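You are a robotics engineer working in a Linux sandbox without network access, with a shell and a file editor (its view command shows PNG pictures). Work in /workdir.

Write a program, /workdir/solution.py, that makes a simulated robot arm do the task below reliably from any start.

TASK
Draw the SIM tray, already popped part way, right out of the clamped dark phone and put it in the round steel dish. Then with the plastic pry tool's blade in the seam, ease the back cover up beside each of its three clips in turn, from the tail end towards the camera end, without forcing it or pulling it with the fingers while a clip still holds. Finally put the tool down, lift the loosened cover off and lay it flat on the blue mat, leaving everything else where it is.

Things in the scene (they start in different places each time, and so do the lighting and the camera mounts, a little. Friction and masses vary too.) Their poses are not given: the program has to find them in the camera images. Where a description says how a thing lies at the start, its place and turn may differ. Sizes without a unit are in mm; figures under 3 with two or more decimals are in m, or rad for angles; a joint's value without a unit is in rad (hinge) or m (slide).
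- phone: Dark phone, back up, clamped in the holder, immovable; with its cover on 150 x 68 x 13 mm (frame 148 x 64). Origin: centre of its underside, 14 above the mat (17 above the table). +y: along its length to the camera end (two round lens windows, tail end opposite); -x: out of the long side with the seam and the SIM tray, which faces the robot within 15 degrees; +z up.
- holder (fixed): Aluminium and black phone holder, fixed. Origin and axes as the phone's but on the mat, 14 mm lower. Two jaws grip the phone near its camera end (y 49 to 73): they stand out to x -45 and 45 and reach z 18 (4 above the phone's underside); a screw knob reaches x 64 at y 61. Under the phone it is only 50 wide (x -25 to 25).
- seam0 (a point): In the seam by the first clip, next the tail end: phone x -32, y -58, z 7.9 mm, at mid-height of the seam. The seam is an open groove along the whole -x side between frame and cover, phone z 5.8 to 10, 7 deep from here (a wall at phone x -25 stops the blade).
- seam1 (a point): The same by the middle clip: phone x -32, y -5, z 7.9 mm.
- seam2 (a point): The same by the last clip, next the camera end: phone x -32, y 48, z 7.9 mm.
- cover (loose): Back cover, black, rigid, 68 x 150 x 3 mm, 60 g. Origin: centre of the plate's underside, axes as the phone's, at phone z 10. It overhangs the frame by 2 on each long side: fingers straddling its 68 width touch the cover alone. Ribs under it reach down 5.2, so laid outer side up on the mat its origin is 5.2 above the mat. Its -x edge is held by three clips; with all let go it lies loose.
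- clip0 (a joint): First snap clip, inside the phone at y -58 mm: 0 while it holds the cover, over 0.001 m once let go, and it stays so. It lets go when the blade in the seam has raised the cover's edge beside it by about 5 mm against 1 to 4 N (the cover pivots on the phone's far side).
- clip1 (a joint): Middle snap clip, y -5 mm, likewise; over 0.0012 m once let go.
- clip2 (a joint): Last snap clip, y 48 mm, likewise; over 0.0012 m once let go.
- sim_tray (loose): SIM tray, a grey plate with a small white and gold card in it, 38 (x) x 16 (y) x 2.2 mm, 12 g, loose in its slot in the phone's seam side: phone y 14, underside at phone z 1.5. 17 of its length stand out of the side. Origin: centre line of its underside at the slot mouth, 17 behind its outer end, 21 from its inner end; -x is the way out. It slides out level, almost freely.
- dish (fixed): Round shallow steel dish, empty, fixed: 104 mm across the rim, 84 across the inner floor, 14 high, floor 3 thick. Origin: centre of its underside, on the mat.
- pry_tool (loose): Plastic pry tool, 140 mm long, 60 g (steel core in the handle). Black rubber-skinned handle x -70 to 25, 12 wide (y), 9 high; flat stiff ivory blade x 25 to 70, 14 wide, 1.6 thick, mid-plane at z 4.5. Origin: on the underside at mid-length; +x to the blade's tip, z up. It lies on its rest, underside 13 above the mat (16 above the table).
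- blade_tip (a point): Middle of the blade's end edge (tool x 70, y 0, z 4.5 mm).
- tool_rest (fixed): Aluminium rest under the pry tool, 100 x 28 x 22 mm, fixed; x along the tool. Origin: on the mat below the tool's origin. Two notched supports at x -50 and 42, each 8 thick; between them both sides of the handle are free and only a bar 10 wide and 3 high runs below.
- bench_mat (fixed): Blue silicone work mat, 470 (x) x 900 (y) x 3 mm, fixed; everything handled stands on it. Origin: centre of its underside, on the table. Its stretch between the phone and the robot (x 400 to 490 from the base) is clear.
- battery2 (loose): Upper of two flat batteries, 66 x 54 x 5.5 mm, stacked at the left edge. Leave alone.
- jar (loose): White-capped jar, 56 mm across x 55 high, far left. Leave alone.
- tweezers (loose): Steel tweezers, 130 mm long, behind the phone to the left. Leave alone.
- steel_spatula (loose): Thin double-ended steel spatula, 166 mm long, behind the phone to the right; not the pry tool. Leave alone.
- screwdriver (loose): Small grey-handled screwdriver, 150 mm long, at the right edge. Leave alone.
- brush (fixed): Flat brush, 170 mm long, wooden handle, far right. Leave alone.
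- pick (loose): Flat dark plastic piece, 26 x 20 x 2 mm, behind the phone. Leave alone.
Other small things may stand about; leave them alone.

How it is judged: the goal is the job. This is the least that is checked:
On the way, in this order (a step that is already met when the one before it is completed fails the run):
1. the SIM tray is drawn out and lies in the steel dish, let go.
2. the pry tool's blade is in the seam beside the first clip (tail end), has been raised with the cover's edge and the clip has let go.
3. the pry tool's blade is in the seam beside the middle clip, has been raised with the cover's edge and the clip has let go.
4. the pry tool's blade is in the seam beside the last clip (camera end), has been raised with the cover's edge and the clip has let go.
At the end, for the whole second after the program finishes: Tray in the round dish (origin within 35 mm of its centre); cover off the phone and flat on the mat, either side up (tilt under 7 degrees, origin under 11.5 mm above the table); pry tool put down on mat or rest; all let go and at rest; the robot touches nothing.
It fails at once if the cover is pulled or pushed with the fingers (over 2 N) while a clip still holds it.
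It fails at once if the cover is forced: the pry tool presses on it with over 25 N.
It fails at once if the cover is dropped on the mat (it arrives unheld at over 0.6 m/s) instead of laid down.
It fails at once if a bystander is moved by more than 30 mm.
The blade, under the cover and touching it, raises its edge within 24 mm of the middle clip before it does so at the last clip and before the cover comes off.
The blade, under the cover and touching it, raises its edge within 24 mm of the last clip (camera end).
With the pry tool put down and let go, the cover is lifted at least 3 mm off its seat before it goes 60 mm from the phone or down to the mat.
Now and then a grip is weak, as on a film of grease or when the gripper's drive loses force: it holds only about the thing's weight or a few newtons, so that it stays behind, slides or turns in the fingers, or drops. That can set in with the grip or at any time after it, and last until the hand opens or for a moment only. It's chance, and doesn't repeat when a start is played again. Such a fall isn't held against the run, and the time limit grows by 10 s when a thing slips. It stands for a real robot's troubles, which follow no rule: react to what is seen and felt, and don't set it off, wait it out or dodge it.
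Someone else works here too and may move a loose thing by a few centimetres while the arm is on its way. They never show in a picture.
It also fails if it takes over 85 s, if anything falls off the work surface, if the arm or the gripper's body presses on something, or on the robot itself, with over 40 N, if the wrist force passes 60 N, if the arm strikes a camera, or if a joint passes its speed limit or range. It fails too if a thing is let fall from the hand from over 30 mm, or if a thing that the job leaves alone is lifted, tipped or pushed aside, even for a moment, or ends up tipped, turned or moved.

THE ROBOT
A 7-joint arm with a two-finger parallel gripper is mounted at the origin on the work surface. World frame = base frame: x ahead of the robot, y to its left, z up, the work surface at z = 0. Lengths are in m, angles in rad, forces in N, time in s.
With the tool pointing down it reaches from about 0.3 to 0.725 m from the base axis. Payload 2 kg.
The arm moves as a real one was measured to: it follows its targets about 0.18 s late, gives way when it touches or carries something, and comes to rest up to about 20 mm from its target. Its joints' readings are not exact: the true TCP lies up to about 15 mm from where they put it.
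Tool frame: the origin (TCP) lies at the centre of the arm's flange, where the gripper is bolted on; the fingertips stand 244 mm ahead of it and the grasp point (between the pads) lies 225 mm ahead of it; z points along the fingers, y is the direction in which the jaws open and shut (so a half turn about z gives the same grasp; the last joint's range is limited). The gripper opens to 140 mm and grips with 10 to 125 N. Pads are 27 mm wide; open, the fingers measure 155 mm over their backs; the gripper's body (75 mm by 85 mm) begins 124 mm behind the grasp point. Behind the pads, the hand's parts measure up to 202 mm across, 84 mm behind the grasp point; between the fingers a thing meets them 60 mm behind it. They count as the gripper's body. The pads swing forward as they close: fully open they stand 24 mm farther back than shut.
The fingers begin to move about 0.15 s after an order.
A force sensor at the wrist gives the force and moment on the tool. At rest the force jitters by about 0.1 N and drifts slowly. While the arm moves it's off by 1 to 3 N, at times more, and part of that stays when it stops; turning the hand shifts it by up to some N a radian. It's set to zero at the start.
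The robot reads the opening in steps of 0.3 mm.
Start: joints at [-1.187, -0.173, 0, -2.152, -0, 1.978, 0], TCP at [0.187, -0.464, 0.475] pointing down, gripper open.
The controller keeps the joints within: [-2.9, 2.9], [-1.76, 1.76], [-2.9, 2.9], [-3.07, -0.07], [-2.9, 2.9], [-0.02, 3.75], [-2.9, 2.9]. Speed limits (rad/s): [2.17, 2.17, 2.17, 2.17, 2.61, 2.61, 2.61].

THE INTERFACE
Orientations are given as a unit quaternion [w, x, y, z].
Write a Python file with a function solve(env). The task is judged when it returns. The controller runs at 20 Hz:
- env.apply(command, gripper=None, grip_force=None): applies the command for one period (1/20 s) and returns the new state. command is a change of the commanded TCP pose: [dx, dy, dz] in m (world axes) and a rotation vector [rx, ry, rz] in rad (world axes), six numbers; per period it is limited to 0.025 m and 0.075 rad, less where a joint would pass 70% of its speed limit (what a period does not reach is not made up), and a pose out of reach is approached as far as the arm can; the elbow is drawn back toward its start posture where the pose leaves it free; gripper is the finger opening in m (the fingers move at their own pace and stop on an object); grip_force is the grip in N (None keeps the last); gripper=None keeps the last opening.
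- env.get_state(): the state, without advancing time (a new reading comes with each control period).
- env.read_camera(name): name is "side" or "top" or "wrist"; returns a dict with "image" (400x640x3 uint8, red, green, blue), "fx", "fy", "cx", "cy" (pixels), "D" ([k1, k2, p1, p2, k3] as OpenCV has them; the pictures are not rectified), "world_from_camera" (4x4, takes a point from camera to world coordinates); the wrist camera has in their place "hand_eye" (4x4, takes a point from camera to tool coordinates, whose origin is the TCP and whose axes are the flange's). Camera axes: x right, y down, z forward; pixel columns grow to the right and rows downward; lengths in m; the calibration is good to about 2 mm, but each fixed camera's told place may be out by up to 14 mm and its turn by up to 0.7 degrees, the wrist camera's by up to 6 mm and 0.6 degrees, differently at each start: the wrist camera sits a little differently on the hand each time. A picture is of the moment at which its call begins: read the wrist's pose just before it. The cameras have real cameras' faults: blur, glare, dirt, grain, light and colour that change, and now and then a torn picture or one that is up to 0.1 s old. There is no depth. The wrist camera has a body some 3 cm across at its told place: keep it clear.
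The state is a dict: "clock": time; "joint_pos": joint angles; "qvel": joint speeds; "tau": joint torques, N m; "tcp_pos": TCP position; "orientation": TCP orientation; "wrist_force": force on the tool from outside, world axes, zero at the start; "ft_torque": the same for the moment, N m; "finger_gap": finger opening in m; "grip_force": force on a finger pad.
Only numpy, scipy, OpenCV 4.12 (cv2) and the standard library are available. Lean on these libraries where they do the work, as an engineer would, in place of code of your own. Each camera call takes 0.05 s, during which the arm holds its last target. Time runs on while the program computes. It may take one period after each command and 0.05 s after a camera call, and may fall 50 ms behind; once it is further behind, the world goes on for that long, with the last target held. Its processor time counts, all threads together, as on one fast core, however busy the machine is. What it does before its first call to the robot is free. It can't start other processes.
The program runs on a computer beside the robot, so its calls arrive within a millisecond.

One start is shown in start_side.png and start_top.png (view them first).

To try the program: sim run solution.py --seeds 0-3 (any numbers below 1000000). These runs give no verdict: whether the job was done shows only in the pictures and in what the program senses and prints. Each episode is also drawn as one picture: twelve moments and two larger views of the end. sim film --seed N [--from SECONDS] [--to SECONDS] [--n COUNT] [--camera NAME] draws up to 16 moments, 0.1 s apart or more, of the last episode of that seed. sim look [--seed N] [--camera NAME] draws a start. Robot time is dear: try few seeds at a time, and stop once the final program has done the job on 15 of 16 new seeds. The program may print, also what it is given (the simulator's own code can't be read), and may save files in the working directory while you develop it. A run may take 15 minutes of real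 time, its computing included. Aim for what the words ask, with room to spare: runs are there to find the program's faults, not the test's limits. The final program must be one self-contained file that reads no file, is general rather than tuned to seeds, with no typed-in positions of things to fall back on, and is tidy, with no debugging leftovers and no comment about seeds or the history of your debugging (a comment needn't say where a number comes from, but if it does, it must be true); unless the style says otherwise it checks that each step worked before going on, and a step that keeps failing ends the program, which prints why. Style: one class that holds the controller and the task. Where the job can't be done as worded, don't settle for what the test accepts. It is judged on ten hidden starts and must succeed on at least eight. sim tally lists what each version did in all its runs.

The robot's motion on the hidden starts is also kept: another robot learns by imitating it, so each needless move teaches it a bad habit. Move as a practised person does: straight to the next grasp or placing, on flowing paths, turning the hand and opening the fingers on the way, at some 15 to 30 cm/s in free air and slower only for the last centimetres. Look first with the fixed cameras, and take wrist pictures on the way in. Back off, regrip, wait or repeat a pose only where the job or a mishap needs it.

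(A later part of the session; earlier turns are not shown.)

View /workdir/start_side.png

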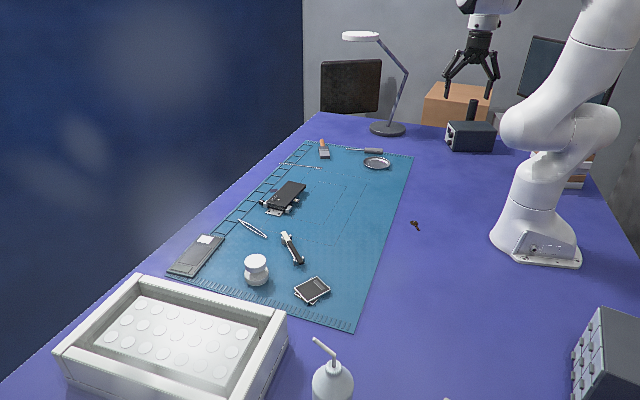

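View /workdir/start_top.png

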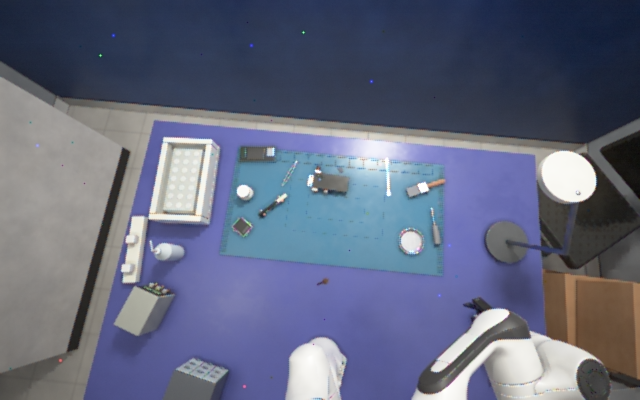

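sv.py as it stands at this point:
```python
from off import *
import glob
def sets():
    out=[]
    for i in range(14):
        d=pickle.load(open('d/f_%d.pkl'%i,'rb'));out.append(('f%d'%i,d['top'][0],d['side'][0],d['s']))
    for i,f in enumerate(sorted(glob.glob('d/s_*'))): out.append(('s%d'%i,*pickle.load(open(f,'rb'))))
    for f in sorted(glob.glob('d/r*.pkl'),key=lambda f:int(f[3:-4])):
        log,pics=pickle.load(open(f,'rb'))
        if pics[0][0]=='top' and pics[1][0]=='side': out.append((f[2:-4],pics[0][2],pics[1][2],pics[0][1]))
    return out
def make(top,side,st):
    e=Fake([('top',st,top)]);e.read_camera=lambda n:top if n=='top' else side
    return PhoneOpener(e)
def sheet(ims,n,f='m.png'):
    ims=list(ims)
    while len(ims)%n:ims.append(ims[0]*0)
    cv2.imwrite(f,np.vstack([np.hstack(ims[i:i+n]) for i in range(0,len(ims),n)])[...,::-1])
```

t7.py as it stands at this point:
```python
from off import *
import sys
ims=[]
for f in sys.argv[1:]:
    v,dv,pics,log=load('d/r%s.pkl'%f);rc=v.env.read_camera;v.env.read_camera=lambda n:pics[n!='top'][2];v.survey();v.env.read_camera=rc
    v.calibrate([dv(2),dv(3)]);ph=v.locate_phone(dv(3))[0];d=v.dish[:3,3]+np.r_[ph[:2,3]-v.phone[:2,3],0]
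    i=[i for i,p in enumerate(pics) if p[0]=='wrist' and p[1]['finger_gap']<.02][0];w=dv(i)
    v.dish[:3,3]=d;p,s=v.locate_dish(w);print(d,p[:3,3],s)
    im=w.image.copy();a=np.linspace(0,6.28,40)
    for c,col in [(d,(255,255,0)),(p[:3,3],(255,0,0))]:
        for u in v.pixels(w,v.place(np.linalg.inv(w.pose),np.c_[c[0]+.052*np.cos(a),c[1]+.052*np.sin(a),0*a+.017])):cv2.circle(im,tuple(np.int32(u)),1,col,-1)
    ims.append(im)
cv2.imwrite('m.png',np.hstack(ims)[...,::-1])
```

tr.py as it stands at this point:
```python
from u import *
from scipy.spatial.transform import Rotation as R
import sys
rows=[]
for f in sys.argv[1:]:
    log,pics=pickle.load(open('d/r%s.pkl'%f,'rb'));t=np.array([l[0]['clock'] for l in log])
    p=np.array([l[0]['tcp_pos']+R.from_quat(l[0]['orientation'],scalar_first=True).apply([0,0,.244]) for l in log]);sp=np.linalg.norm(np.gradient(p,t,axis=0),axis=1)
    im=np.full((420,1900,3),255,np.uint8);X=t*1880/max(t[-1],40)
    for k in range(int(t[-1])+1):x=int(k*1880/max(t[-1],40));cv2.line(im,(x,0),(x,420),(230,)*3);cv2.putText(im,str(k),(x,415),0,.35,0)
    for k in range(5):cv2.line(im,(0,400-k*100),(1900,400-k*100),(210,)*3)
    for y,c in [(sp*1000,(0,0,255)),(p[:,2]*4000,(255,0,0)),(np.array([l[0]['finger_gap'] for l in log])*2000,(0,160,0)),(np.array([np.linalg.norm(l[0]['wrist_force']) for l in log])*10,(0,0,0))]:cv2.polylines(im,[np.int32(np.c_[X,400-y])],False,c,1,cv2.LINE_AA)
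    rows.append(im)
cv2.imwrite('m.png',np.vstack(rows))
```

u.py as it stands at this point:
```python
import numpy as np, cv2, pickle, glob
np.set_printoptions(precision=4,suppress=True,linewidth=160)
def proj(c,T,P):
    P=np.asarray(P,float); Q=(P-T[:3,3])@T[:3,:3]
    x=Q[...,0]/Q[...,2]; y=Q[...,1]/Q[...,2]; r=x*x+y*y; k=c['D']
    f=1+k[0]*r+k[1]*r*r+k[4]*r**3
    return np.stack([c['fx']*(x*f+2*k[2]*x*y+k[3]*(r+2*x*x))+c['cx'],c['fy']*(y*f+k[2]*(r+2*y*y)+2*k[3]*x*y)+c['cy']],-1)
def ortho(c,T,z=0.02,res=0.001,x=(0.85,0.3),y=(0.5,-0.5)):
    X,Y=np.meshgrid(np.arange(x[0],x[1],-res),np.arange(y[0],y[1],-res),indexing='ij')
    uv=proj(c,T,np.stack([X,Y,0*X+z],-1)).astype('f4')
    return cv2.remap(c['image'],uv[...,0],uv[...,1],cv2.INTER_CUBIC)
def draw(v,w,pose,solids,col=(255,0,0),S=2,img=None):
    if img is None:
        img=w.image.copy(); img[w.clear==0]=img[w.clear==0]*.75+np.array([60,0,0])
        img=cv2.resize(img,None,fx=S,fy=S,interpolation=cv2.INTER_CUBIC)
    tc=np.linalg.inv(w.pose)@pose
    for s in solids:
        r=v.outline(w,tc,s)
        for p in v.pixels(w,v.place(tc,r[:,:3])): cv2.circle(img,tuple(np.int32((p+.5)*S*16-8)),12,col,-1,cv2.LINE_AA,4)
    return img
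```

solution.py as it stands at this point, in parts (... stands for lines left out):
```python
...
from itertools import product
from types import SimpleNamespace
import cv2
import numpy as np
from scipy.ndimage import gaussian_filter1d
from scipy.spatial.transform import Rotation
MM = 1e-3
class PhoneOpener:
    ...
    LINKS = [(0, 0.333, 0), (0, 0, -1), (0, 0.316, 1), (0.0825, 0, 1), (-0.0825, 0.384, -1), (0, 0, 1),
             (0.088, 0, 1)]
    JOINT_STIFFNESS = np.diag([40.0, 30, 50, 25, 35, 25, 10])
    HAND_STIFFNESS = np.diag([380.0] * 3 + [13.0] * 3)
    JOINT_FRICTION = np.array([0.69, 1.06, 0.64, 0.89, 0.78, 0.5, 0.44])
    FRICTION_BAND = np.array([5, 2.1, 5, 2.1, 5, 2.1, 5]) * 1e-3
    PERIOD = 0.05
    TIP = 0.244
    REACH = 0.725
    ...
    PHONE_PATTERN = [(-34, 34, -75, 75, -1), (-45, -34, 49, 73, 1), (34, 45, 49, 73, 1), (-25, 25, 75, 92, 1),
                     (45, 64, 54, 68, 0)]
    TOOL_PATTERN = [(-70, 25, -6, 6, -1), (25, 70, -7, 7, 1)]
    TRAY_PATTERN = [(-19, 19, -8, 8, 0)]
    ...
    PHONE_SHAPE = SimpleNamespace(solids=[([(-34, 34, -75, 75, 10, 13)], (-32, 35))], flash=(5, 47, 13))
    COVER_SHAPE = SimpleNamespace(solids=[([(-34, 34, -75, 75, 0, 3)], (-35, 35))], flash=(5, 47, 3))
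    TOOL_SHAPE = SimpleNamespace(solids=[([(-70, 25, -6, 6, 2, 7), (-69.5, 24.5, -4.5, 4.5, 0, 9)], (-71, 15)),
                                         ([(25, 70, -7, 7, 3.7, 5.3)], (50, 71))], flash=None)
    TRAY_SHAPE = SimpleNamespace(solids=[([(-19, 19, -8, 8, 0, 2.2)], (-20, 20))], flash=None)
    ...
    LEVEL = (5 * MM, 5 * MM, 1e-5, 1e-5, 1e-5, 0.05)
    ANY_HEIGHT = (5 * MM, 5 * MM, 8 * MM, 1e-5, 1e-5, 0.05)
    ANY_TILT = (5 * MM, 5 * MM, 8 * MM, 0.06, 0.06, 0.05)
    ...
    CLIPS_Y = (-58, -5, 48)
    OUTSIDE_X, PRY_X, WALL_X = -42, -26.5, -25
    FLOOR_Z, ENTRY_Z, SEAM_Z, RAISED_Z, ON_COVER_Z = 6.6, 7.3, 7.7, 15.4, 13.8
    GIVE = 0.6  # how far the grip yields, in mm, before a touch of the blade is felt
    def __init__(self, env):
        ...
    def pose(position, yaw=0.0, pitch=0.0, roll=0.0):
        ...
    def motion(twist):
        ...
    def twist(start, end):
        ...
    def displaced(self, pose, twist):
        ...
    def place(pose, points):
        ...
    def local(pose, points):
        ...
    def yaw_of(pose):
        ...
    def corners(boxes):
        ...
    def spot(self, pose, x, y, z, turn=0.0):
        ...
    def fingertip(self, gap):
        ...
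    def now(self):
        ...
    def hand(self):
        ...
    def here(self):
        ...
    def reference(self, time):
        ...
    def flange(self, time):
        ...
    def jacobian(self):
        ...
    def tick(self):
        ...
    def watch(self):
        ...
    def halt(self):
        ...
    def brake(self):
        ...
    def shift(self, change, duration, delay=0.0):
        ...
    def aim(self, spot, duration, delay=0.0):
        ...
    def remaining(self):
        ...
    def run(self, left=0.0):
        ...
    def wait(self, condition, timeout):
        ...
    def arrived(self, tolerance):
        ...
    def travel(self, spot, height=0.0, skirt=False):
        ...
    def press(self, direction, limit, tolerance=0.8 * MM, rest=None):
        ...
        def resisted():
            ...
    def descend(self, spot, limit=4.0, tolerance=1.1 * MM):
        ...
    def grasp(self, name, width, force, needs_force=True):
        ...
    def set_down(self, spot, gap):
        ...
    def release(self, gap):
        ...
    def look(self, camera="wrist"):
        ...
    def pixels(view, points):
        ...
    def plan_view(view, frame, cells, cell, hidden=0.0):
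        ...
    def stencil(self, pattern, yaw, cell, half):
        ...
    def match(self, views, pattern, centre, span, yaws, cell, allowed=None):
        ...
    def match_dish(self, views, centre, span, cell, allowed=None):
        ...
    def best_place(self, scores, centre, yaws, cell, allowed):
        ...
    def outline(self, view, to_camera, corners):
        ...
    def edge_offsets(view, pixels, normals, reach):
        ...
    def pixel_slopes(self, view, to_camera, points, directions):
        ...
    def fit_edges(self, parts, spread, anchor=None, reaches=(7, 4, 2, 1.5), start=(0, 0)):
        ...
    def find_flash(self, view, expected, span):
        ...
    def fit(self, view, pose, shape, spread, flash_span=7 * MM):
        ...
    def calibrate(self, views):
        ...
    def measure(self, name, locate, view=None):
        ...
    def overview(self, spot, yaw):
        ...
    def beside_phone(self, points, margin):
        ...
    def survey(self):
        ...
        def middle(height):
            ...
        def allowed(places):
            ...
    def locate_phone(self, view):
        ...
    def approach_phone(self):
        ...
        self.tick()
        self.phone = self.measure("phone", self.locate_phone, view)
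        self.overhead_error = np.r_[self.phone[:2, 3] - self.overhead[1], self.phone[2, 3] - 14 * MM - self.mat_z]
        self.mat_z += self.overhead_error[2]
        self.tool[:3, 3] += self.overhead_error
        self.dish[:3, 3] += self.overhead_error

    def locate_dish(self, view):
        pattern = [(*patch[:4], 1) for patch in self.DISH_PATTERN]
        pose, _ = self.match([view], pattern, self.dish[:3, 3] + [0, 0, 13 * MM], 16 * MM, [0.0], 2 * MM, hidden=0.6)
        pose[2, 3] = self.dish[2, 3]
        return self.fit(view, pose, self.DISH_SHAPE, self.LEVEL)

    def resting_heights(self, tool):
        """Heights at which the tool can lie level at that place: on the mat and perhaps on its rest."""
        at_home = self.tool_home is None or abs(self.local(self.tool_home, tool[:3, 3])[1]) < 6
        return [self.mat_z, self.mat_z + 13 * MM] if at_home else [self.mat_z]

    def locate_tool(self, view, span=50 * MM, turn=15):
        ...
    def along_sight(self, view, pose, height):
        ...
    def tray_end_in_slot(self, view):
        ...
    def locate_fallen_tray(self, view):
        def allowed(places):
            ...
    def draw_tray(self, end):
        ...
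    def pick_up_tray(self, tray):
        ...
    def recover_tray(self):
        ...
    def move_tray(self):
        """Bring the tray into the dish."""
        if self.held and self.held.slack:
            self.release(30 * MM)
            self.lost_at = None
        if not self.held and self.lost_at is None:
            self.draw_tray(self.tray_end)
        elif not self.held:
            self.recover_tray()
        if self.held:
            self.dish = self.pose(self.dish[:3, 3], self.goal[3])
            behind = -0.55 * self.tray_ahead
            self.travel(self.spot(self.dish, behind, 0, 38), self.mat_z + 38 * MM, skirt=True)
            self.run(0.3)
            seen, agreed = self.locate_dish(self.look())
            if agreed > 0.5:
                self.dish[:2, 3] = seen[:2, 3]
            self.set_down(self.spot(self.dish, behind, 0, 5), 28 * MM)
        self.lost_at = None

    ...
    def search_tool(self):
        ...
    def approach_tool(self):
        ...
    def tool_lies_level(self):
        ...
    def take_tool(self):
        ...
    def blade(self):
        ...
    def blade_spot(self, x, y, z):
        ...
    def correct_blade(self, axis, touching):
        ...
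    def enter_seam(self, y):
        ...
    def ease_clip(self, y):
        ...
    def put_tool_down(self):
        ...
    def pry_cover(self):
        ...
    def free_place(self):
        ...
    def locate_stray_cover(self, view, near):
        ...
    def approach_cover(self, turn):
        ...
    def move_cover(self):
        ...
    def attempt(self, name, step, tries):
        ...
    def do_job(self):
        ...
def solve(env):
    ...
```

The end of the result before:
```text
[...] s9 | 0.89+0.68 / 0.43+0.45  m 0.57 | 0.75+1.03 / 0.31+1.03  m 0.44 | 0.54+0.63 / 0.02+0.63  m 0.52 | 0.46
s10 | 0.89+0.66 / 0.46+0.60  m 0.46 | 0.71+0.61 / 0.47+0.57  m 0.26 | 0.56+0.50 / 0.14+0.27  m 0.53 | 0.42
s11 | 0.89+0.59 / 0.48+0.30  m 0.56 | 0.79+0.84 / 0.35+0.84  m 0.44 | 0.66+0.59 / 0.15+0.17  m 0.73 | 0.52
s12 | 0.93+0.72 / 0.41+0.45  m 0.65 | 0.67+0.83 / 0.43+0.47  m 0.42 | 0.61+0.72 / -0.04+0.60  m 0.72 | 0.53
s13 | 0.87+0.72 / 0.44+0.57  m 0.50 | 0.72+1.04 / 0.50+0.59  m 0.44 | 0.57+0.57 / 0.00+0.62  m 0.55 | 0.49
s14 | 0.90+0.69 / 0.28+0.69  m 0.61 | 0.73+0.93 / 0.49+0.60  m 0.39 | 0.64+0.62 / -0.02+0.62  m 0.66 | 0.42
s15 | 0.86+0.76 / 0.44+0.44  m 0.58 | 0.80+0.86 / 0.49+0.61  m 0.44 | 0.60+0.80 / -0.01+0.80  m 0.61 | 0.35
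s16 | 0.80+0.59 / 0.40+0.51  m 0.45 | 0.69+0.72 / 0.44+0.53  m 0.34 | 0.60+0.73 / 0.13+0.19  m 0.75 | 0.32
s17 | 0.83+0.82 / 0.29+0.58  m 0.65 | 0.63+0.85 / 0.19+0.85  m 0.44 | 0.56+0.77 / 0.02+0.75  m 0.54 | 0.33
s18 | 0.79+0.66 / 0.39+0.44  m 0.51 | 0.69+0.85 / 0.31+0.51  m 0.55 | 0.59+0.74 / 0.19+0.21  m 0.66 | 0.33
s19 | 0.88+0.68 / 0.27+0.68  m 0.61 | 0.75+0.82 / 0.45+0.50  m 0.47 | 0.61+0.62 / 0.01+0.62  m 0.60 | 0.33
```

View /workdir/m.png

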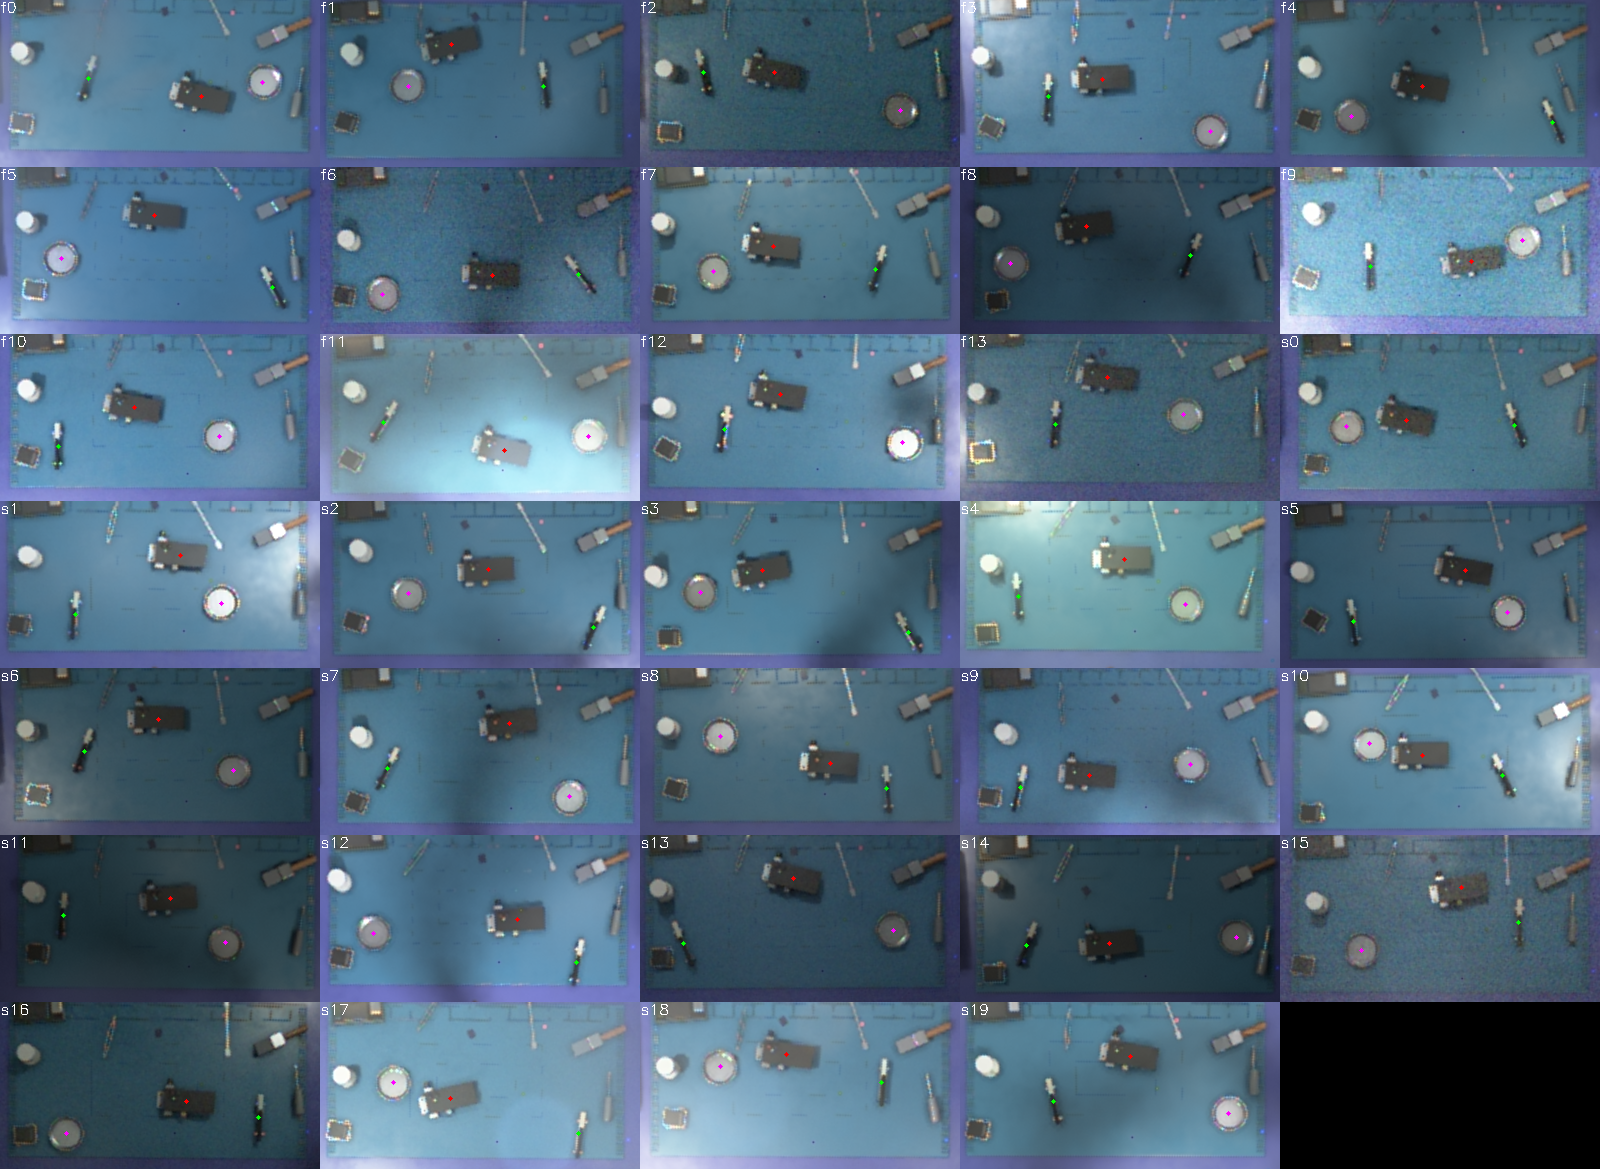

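```bash
cd /workdir && python3 - <<'E'
s=open('solution.py').read()
old=s[s.index("    def locate_dish(self"):s.index("    def resting_heights(")]
new='''    def locate_dish(self, view):
        pose, score = self.match_dish([view], self.dish[:3, 3] + [0, 0, 13 * MM], 24 * MM, 2 * MM)
        pose[2, 3] = self.dish[2, 3]
        return pose, score

'''
s=s.replace(old,new)
open('solution.py','w').write(s)
E
cat > t7.py <<'E'
from sv import *
import sys,time
ims=[]
for f in sys.argv[1:]:
    v,dv,pics,log=load('d/r%s.pkl'%f);rc=v.env.read_camera;v.env.read_camera=lambda n:pics[n!='top'][2];v.survey();v.env.read_camera=rc
    v.calibrate([dv(2),dv(3)]);ph=v.locate_phone(dv(3))[0];d=v.dish[:3,3]+np.r_[ph[:2,3]-v.phone[:2,3],0]
    i=[i for i,p in enumerate(pics) if p[0]=='wrist' and p[1]['finger_gap']<.02][0];w=dv(i)
    if f=='12': d=np.array([.465,.37,.003])
    v.dish[:3,3]=d;t=time.process_time();p,s=v.locate_dish(w);print(f,d,(p[:3,3]-d)*1e3,s,time.process_time()-t)
    im=w.image.copy();a=np.linspace(0,6.28,40);im[w.clear==0]//=2
    for c,col in [(d,(255,255,0)),(p[:3,3],(255,0,0))]:
        for u in v.pixels(w,v.place(np.linalg.inv(w.pose),np.c_[c[0]+.052*np.cos(a),c[1]+.052*np.sin(a),0*a+.017])):cv2.circle(im,tuple(np.int32(u)),1,col,-1)
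    ims.append(cv2.resize(im[130:330,180:400],None,fx=2,fy=2))
sheet(ims,4)
E
python3 t7.py 2 4 5 6 7 8 9 11 13 12
```

View /workdir/m.png

```text
2 [ 0.4571 -0.3098  0.003 ] [-2.  8.  0.] 0.7348461186904053 0.041721230999999914
4 [0.4578 0.252  0.003 ] [0. 4. 0.] 0.8158598391126524 0.03139295200000003
5 [0.5302 0.2891 0.003 ] [-24. -24.   0.] -4.967053694275118e-09 0.03194588900000017
6 [0.4232 0.2835 0.003 ] [2. 6. 0.] 0.791922223813787 0.028495560000000086
7 [0.4872 0.2529 0.003 ] [0. 4. 0.] 0.46776757238090205 0.03386814699999974
8 [0.5097 0.3276 0.003 ] [4. 0. 0.] 0.8105331902407112 0.03958343600000003
9 [ 0.5628 -0.2641  0.003 ] [ 0. 14.  0.] 0.46685492599020945 0.04211270700000025
11 [ 0.5061 -0.3294  0.003 ] [-24. -24.   0.] -4.967053694275118e-09 0.0379683110000002
13 [ 0.5395 -0.2122  0.003 ] [-4.  2.  0.] 0.7918354285567045 0.03833749899999983
12 [0.465 0.37  0.003] [14. 10.  0.] 0.4674006069512851 0.0322191149999993
```

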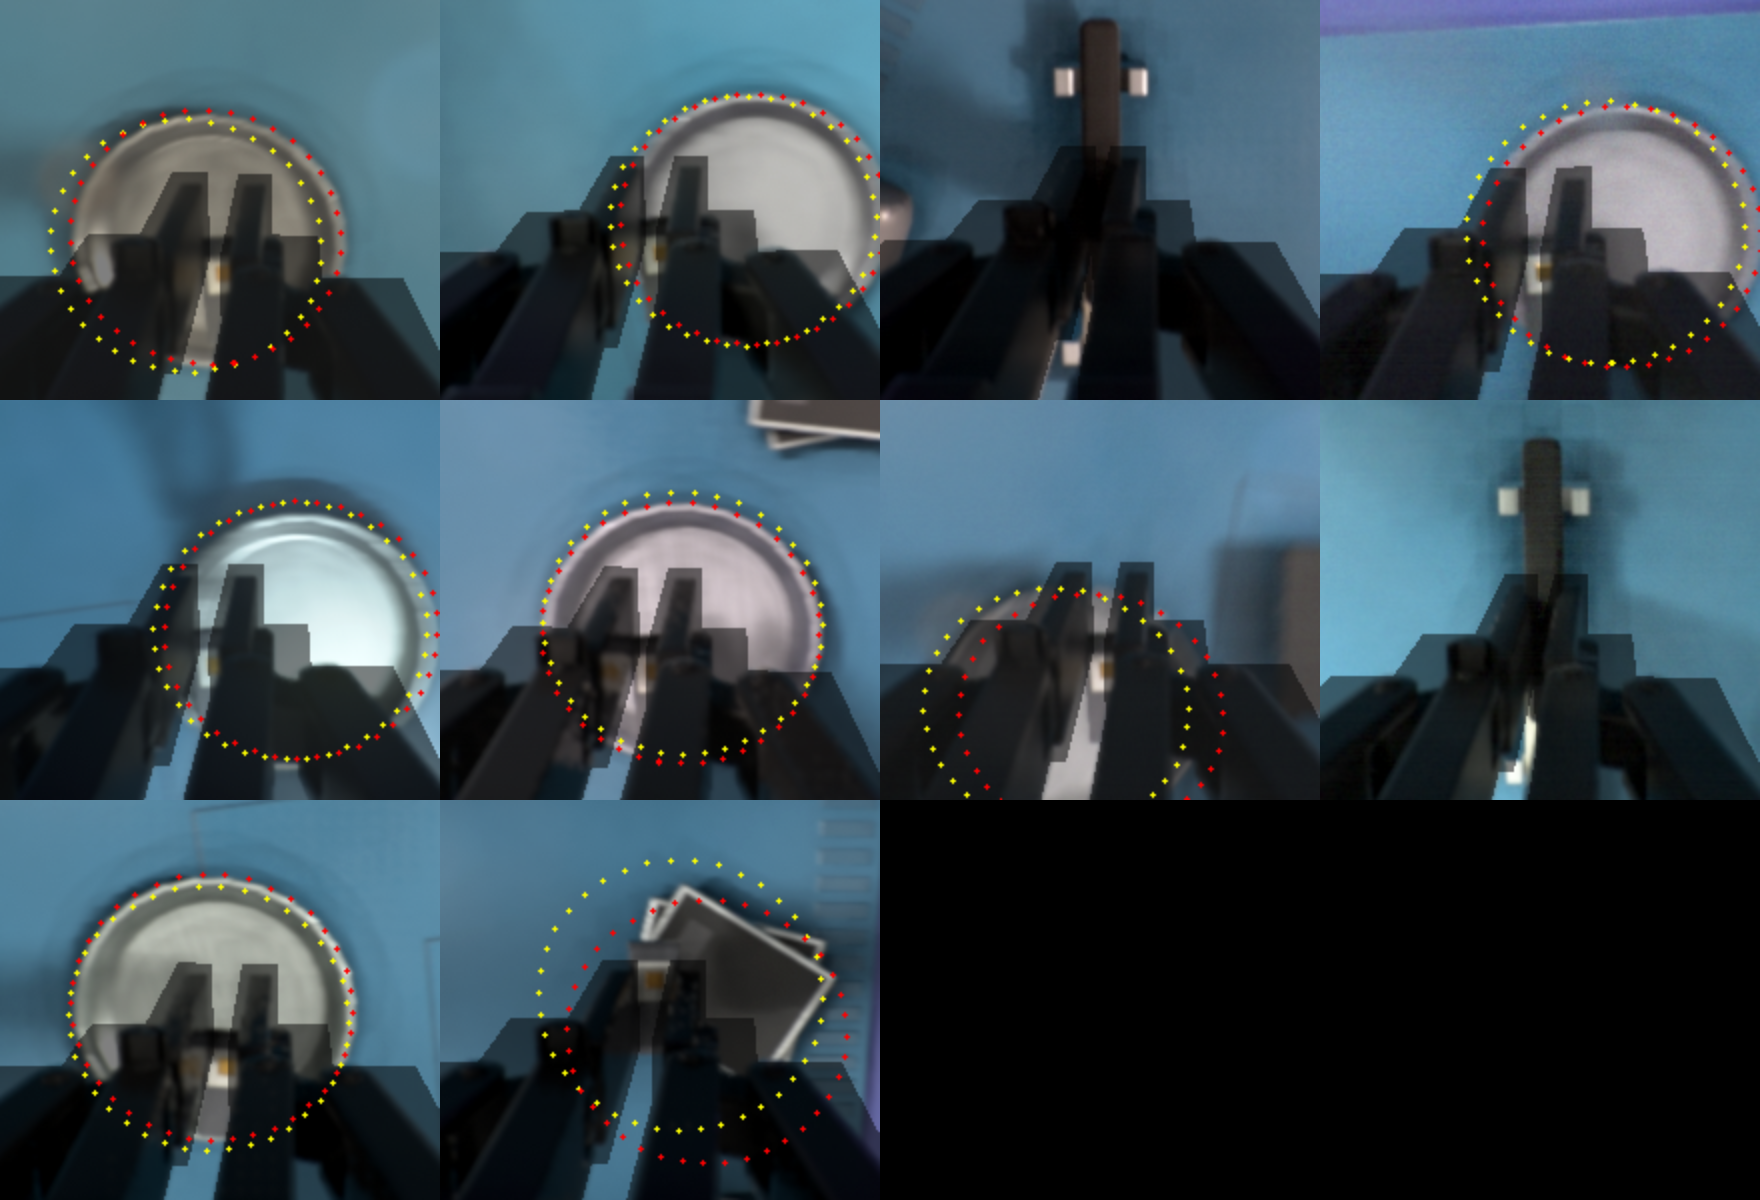

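```bash
cd /workdir && sed -i 's/            if agreed > 0.5:\n                self.dish/XX/' solution.py && python3 - <<'E'
s=open('solution.py').read()
s=s.replace('''            seen, agreed = self.locate_dish(self.look())
            if agreed > 0.5:
                self.dish[:2, 3] = seen[:2, 3]
''','''            seen, score = self.match_dish([self.look()], self.dish[:3, 3] + [0, 0, 13 * MM], 20 * MM, 2 * MM)
            if score > 0.35:
                self.dish[:2, 3] = seen[:2, 3]
''')
s=s.replace(s[s.index("    def locate_dish(self"):s.index("    def resting_heights(")],'')
open('solution.py','w').write(s)
E
python3 tr.py 8; sim film --seed 8 --from 13 --to 25 --n 16 --camera wrist; python3 - <<'E'
from u import *
log,pics=pickle.load(open('d/r8.pkl','rb'))
for l in log[::3]:
    if 13.5<l[0]['clock']<21: print(round(l[0]['clock'],2),np.round(np.array(l[0]['tcp_pos'])*1e3,1),np.round(l[0]['wrist_force'],1),np.round(l[0]['ft_torque'],2),round(l[0]['finger_gap']*1e3,1),round(l[0]['grip_force'],1))
E
```

View /workdir/pics/film_44_8.png

```text
picture: /workdir/pics/part_4_8.png
13.53 [ 524.5 -204.4  304.4] [ 1.6 -1.3  0.1] [-0.08 -0.02 -0.01] 70.0 0.0
13.78 [ 521.5 -199.8  305. ] [0.3 0.8 0.2] [-0.02  0.04 -0.  ] 70.0 0.0
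13.93 [ 521.2 -202.   303.7] [0.6 0.2 0.5] [-0.11  0.02 -0.01] 47.7 0.0
14.07 [ 521.8 -201.2  295.8] [-0.7  0.5  0.3] [-0.06 -0.01  0.  ] 25.9 0.0
14.22 [ 521.8 -201.   281.9] [ 1.1 -0.   0.6] [-0.05  0.01 -0.  ] 25.9 0.0
14.38 [ 521.8 -202.   267.2] [ 0.7  0.9 -0.1] [-0.1   0.02 -0.02] 25.9 0.0
14.53 [ 522.5 -201.2  257.2] [ 1.1  0.6 -0.5] [-0.05 -0.01 -0.  ] 25.9 0.0
14.68 [ 522.3 -201.7  253.7] [ 0.5 -0.1 -0.4] [-0.08  0.01 -0.01] 25.9 0.0
14.82 [ 522.3 -201.8  253.6] [ 0.6  0.2 -0.3] [-0.07 -0.01 -0.01] 25.9 0.0
14.97 [ 522.1 -201.4  253.8] [ 0.5  0.2 -0. ] [-0.06  0.   -0.01] 16.2 0.0
15.18 [ 521.8 -201.8  254.7] [ 0.9 -0.  -0.8] [-0.09 -0.02 -0.01] 8.9 48.8
15.32 [ 521.9 -201.1  255.3] [ 0.8  0.3 -1.3] [-0.08  0.01 -0.01] 10.9 18.7
15.47 [ 522.6 -200.5  261.5] [ 0.6  0.8 -0.7] [-0.06  0.02 -0.01] 10.9 17.9
15.62 [ 522.8 -201.1  274.7] [0.9 0.4 0.6] [-0.12  0.03 -0.01] 10.9 17.8
15.78 [ 521.6 -196.5  284.3] [ 1.8 -2.1 -0.8] [-0.21 -0.05 -0.03] 10.9 17.8
15.93 [ 519.6 -180.8  283.4] [ 1.4 -1.1 -0.5] [-0.15  0.02 -0.02] 10.9 17.8
16.07 [ 516.9 -156.   280.9] [ 0.8 -1.9 -1. ] [-0.22 -0.05 -0.03] 10.9 17.8
16.23 [ 511.7 -120.2  282.7] [ 1.3 -1.1 -0.4] [-0.14 -0.01 -0.02] 10.9 17.8
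16.38 [505.1 -78.7 283.9] [ 2.1  1.1 -0.5] [-0.03  0.01 -0.01] 10.9 17.8
16.52 [501.1 -41.3 283.5] [-0.3  0.9 -1.4] [-0.04  0.07 -0.01] 10.9 17.8
16.68 [502.5  -9.4 283.6] [-0.3  1.1  0.2] [ 0.02 -0.   -0.  ] 10.9 17.8
16.82 [505.   12.3 278.7] [0.8 1.1 0.4] [ 0.04 -0.    0.01] 10.9 17.8
16.98 [508.5  21.3 268.1] [ 1.1  1.1 -0.2] [-0.02 -0.04 -0.  ] 10.9 17.8
17.12 [510.5  22.5 258.8] [ 1.1  1.1 -1.1] [-0.09 -0.02 -0.02] 10.9 17.8
17.27 [511.   22.5 256.9] [ 0.9  0.3 -0.5] [-0.12 -0.04 -0.01] 10.9 17.8
17.43 [511.1  22.5 258.3] [ 1.2  0.2 -0.2] [-0.1  -0.03 -0.01] 10.9 17.9
17.57 [511.   22.1 259. ] [ 0.4  0.2 -0.9] [-0.12  0.   -0.02] 10.9 17.8
17.73 [511.1  22.1 258.7] [ 0.5  0.4 -0.7] [-0.12  0.   -0.01] 10.9 17.8
17.88 [512.5  22.6 258.7] [ 0.5  0.7 -1. ] [-0.1  -0.02 -0.01] 10.9 17.8
18.02 [515.   22.6 258.9] [ 0.7  0.2 -0.4] [-0.11 -0.01 -0.02] 10.9 17.8
18.18 [517.9  23.2 258.7] [ 0.9  0.4 -0.1] [-0.1  -0.02 -0.01] 10.9 17.8
18.32 [521.4  24.  258.7] [ 0.9  0.1 -0.7] [-0.11 -0.02 -0.01] 10.9 17.8
18.48 [524.8  24.2 258.6] [ 0.6 -0.3 -0.6] [-0.11 -0.02 -0.02] 10.9 17.8
18.62 [527.6  24.9 258.3] [ 0.5 -0.  -0.6] [-0.19  0.19 -0.02] 10.9 17.8
18.77 [529.2  25.  258. ] [ 0.1 -0.2 -0.5] [-0.17  0.28 -0.01] 10.9 17.6
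18.93 [530.4  25.2 258. ] [-0.2  0.2 -0.7] [-0.22  0.26 -0.03] 10.9 17.3
19.07 [531.   25.4 258. ] [-0.4 -0.1 -0.3] [-0.18  0.34 -0.01] 10.9 17.2
19.23 [531.   25.4 258. ] [-0.1 -0.  -0.6] [-0.2   0.27 -0.02] 10.9 17.2
19.38 [531.   25.4 257.9] [ 0.2 -0.  -0.5] [-0.2   0.22 -0.02] 10.9 17.2
19.52 [531.   25.5 257.9] [ 0.3  0.  -0.4] [-0.2   0.16 -0.03] 10.9 17.2
19.68 [531.   25.5 257.9] [ 0.1  0.2 -0.4] [-0.17  0.16 -0.01] 10.9 17.2
19.82 [530.9  25.6 257.9] [ 0.1  0.1 -0.6] [-0.21  0.11 -0.03] 10.9 17.2
19.98 [530.8  25.6 257.8] [ 0.6  0.2 -0.3] [-0.13  0.03 -0.01] 10.9 17.2
20.12 [529.9  25.5 256.7] [ 0.8  0.4 -0.4] [-0.1  -0.04 -0.01] 10.9 17.2
20.27 [528.8  25.3 255.4] [ 0.7  0.  -0.4] [-0.1  -0.02 -0.01] 10.9 17.2
20.43 [528.6  25.3 255.1] [ 0.8  0.1 -0.5] [-0.12 -0.04 -0.01] 10.9 17.3
20.57 [528.4  25.3 254.9] [ 1.1  0.2 -0.6] [-0.1  -0.05 -0.01] 10.9 17.3
20.73 [527.   24.8 254.9] [ 1.2  0.2 -0.5] [-0.11 -0.07 -0.01] 10.9 17.3
20.88 [521.9  23.3 254.7] [ 1.2  0.4 -0.6] [-0.12 -0.05 -0.01] 10.9 17.3
```

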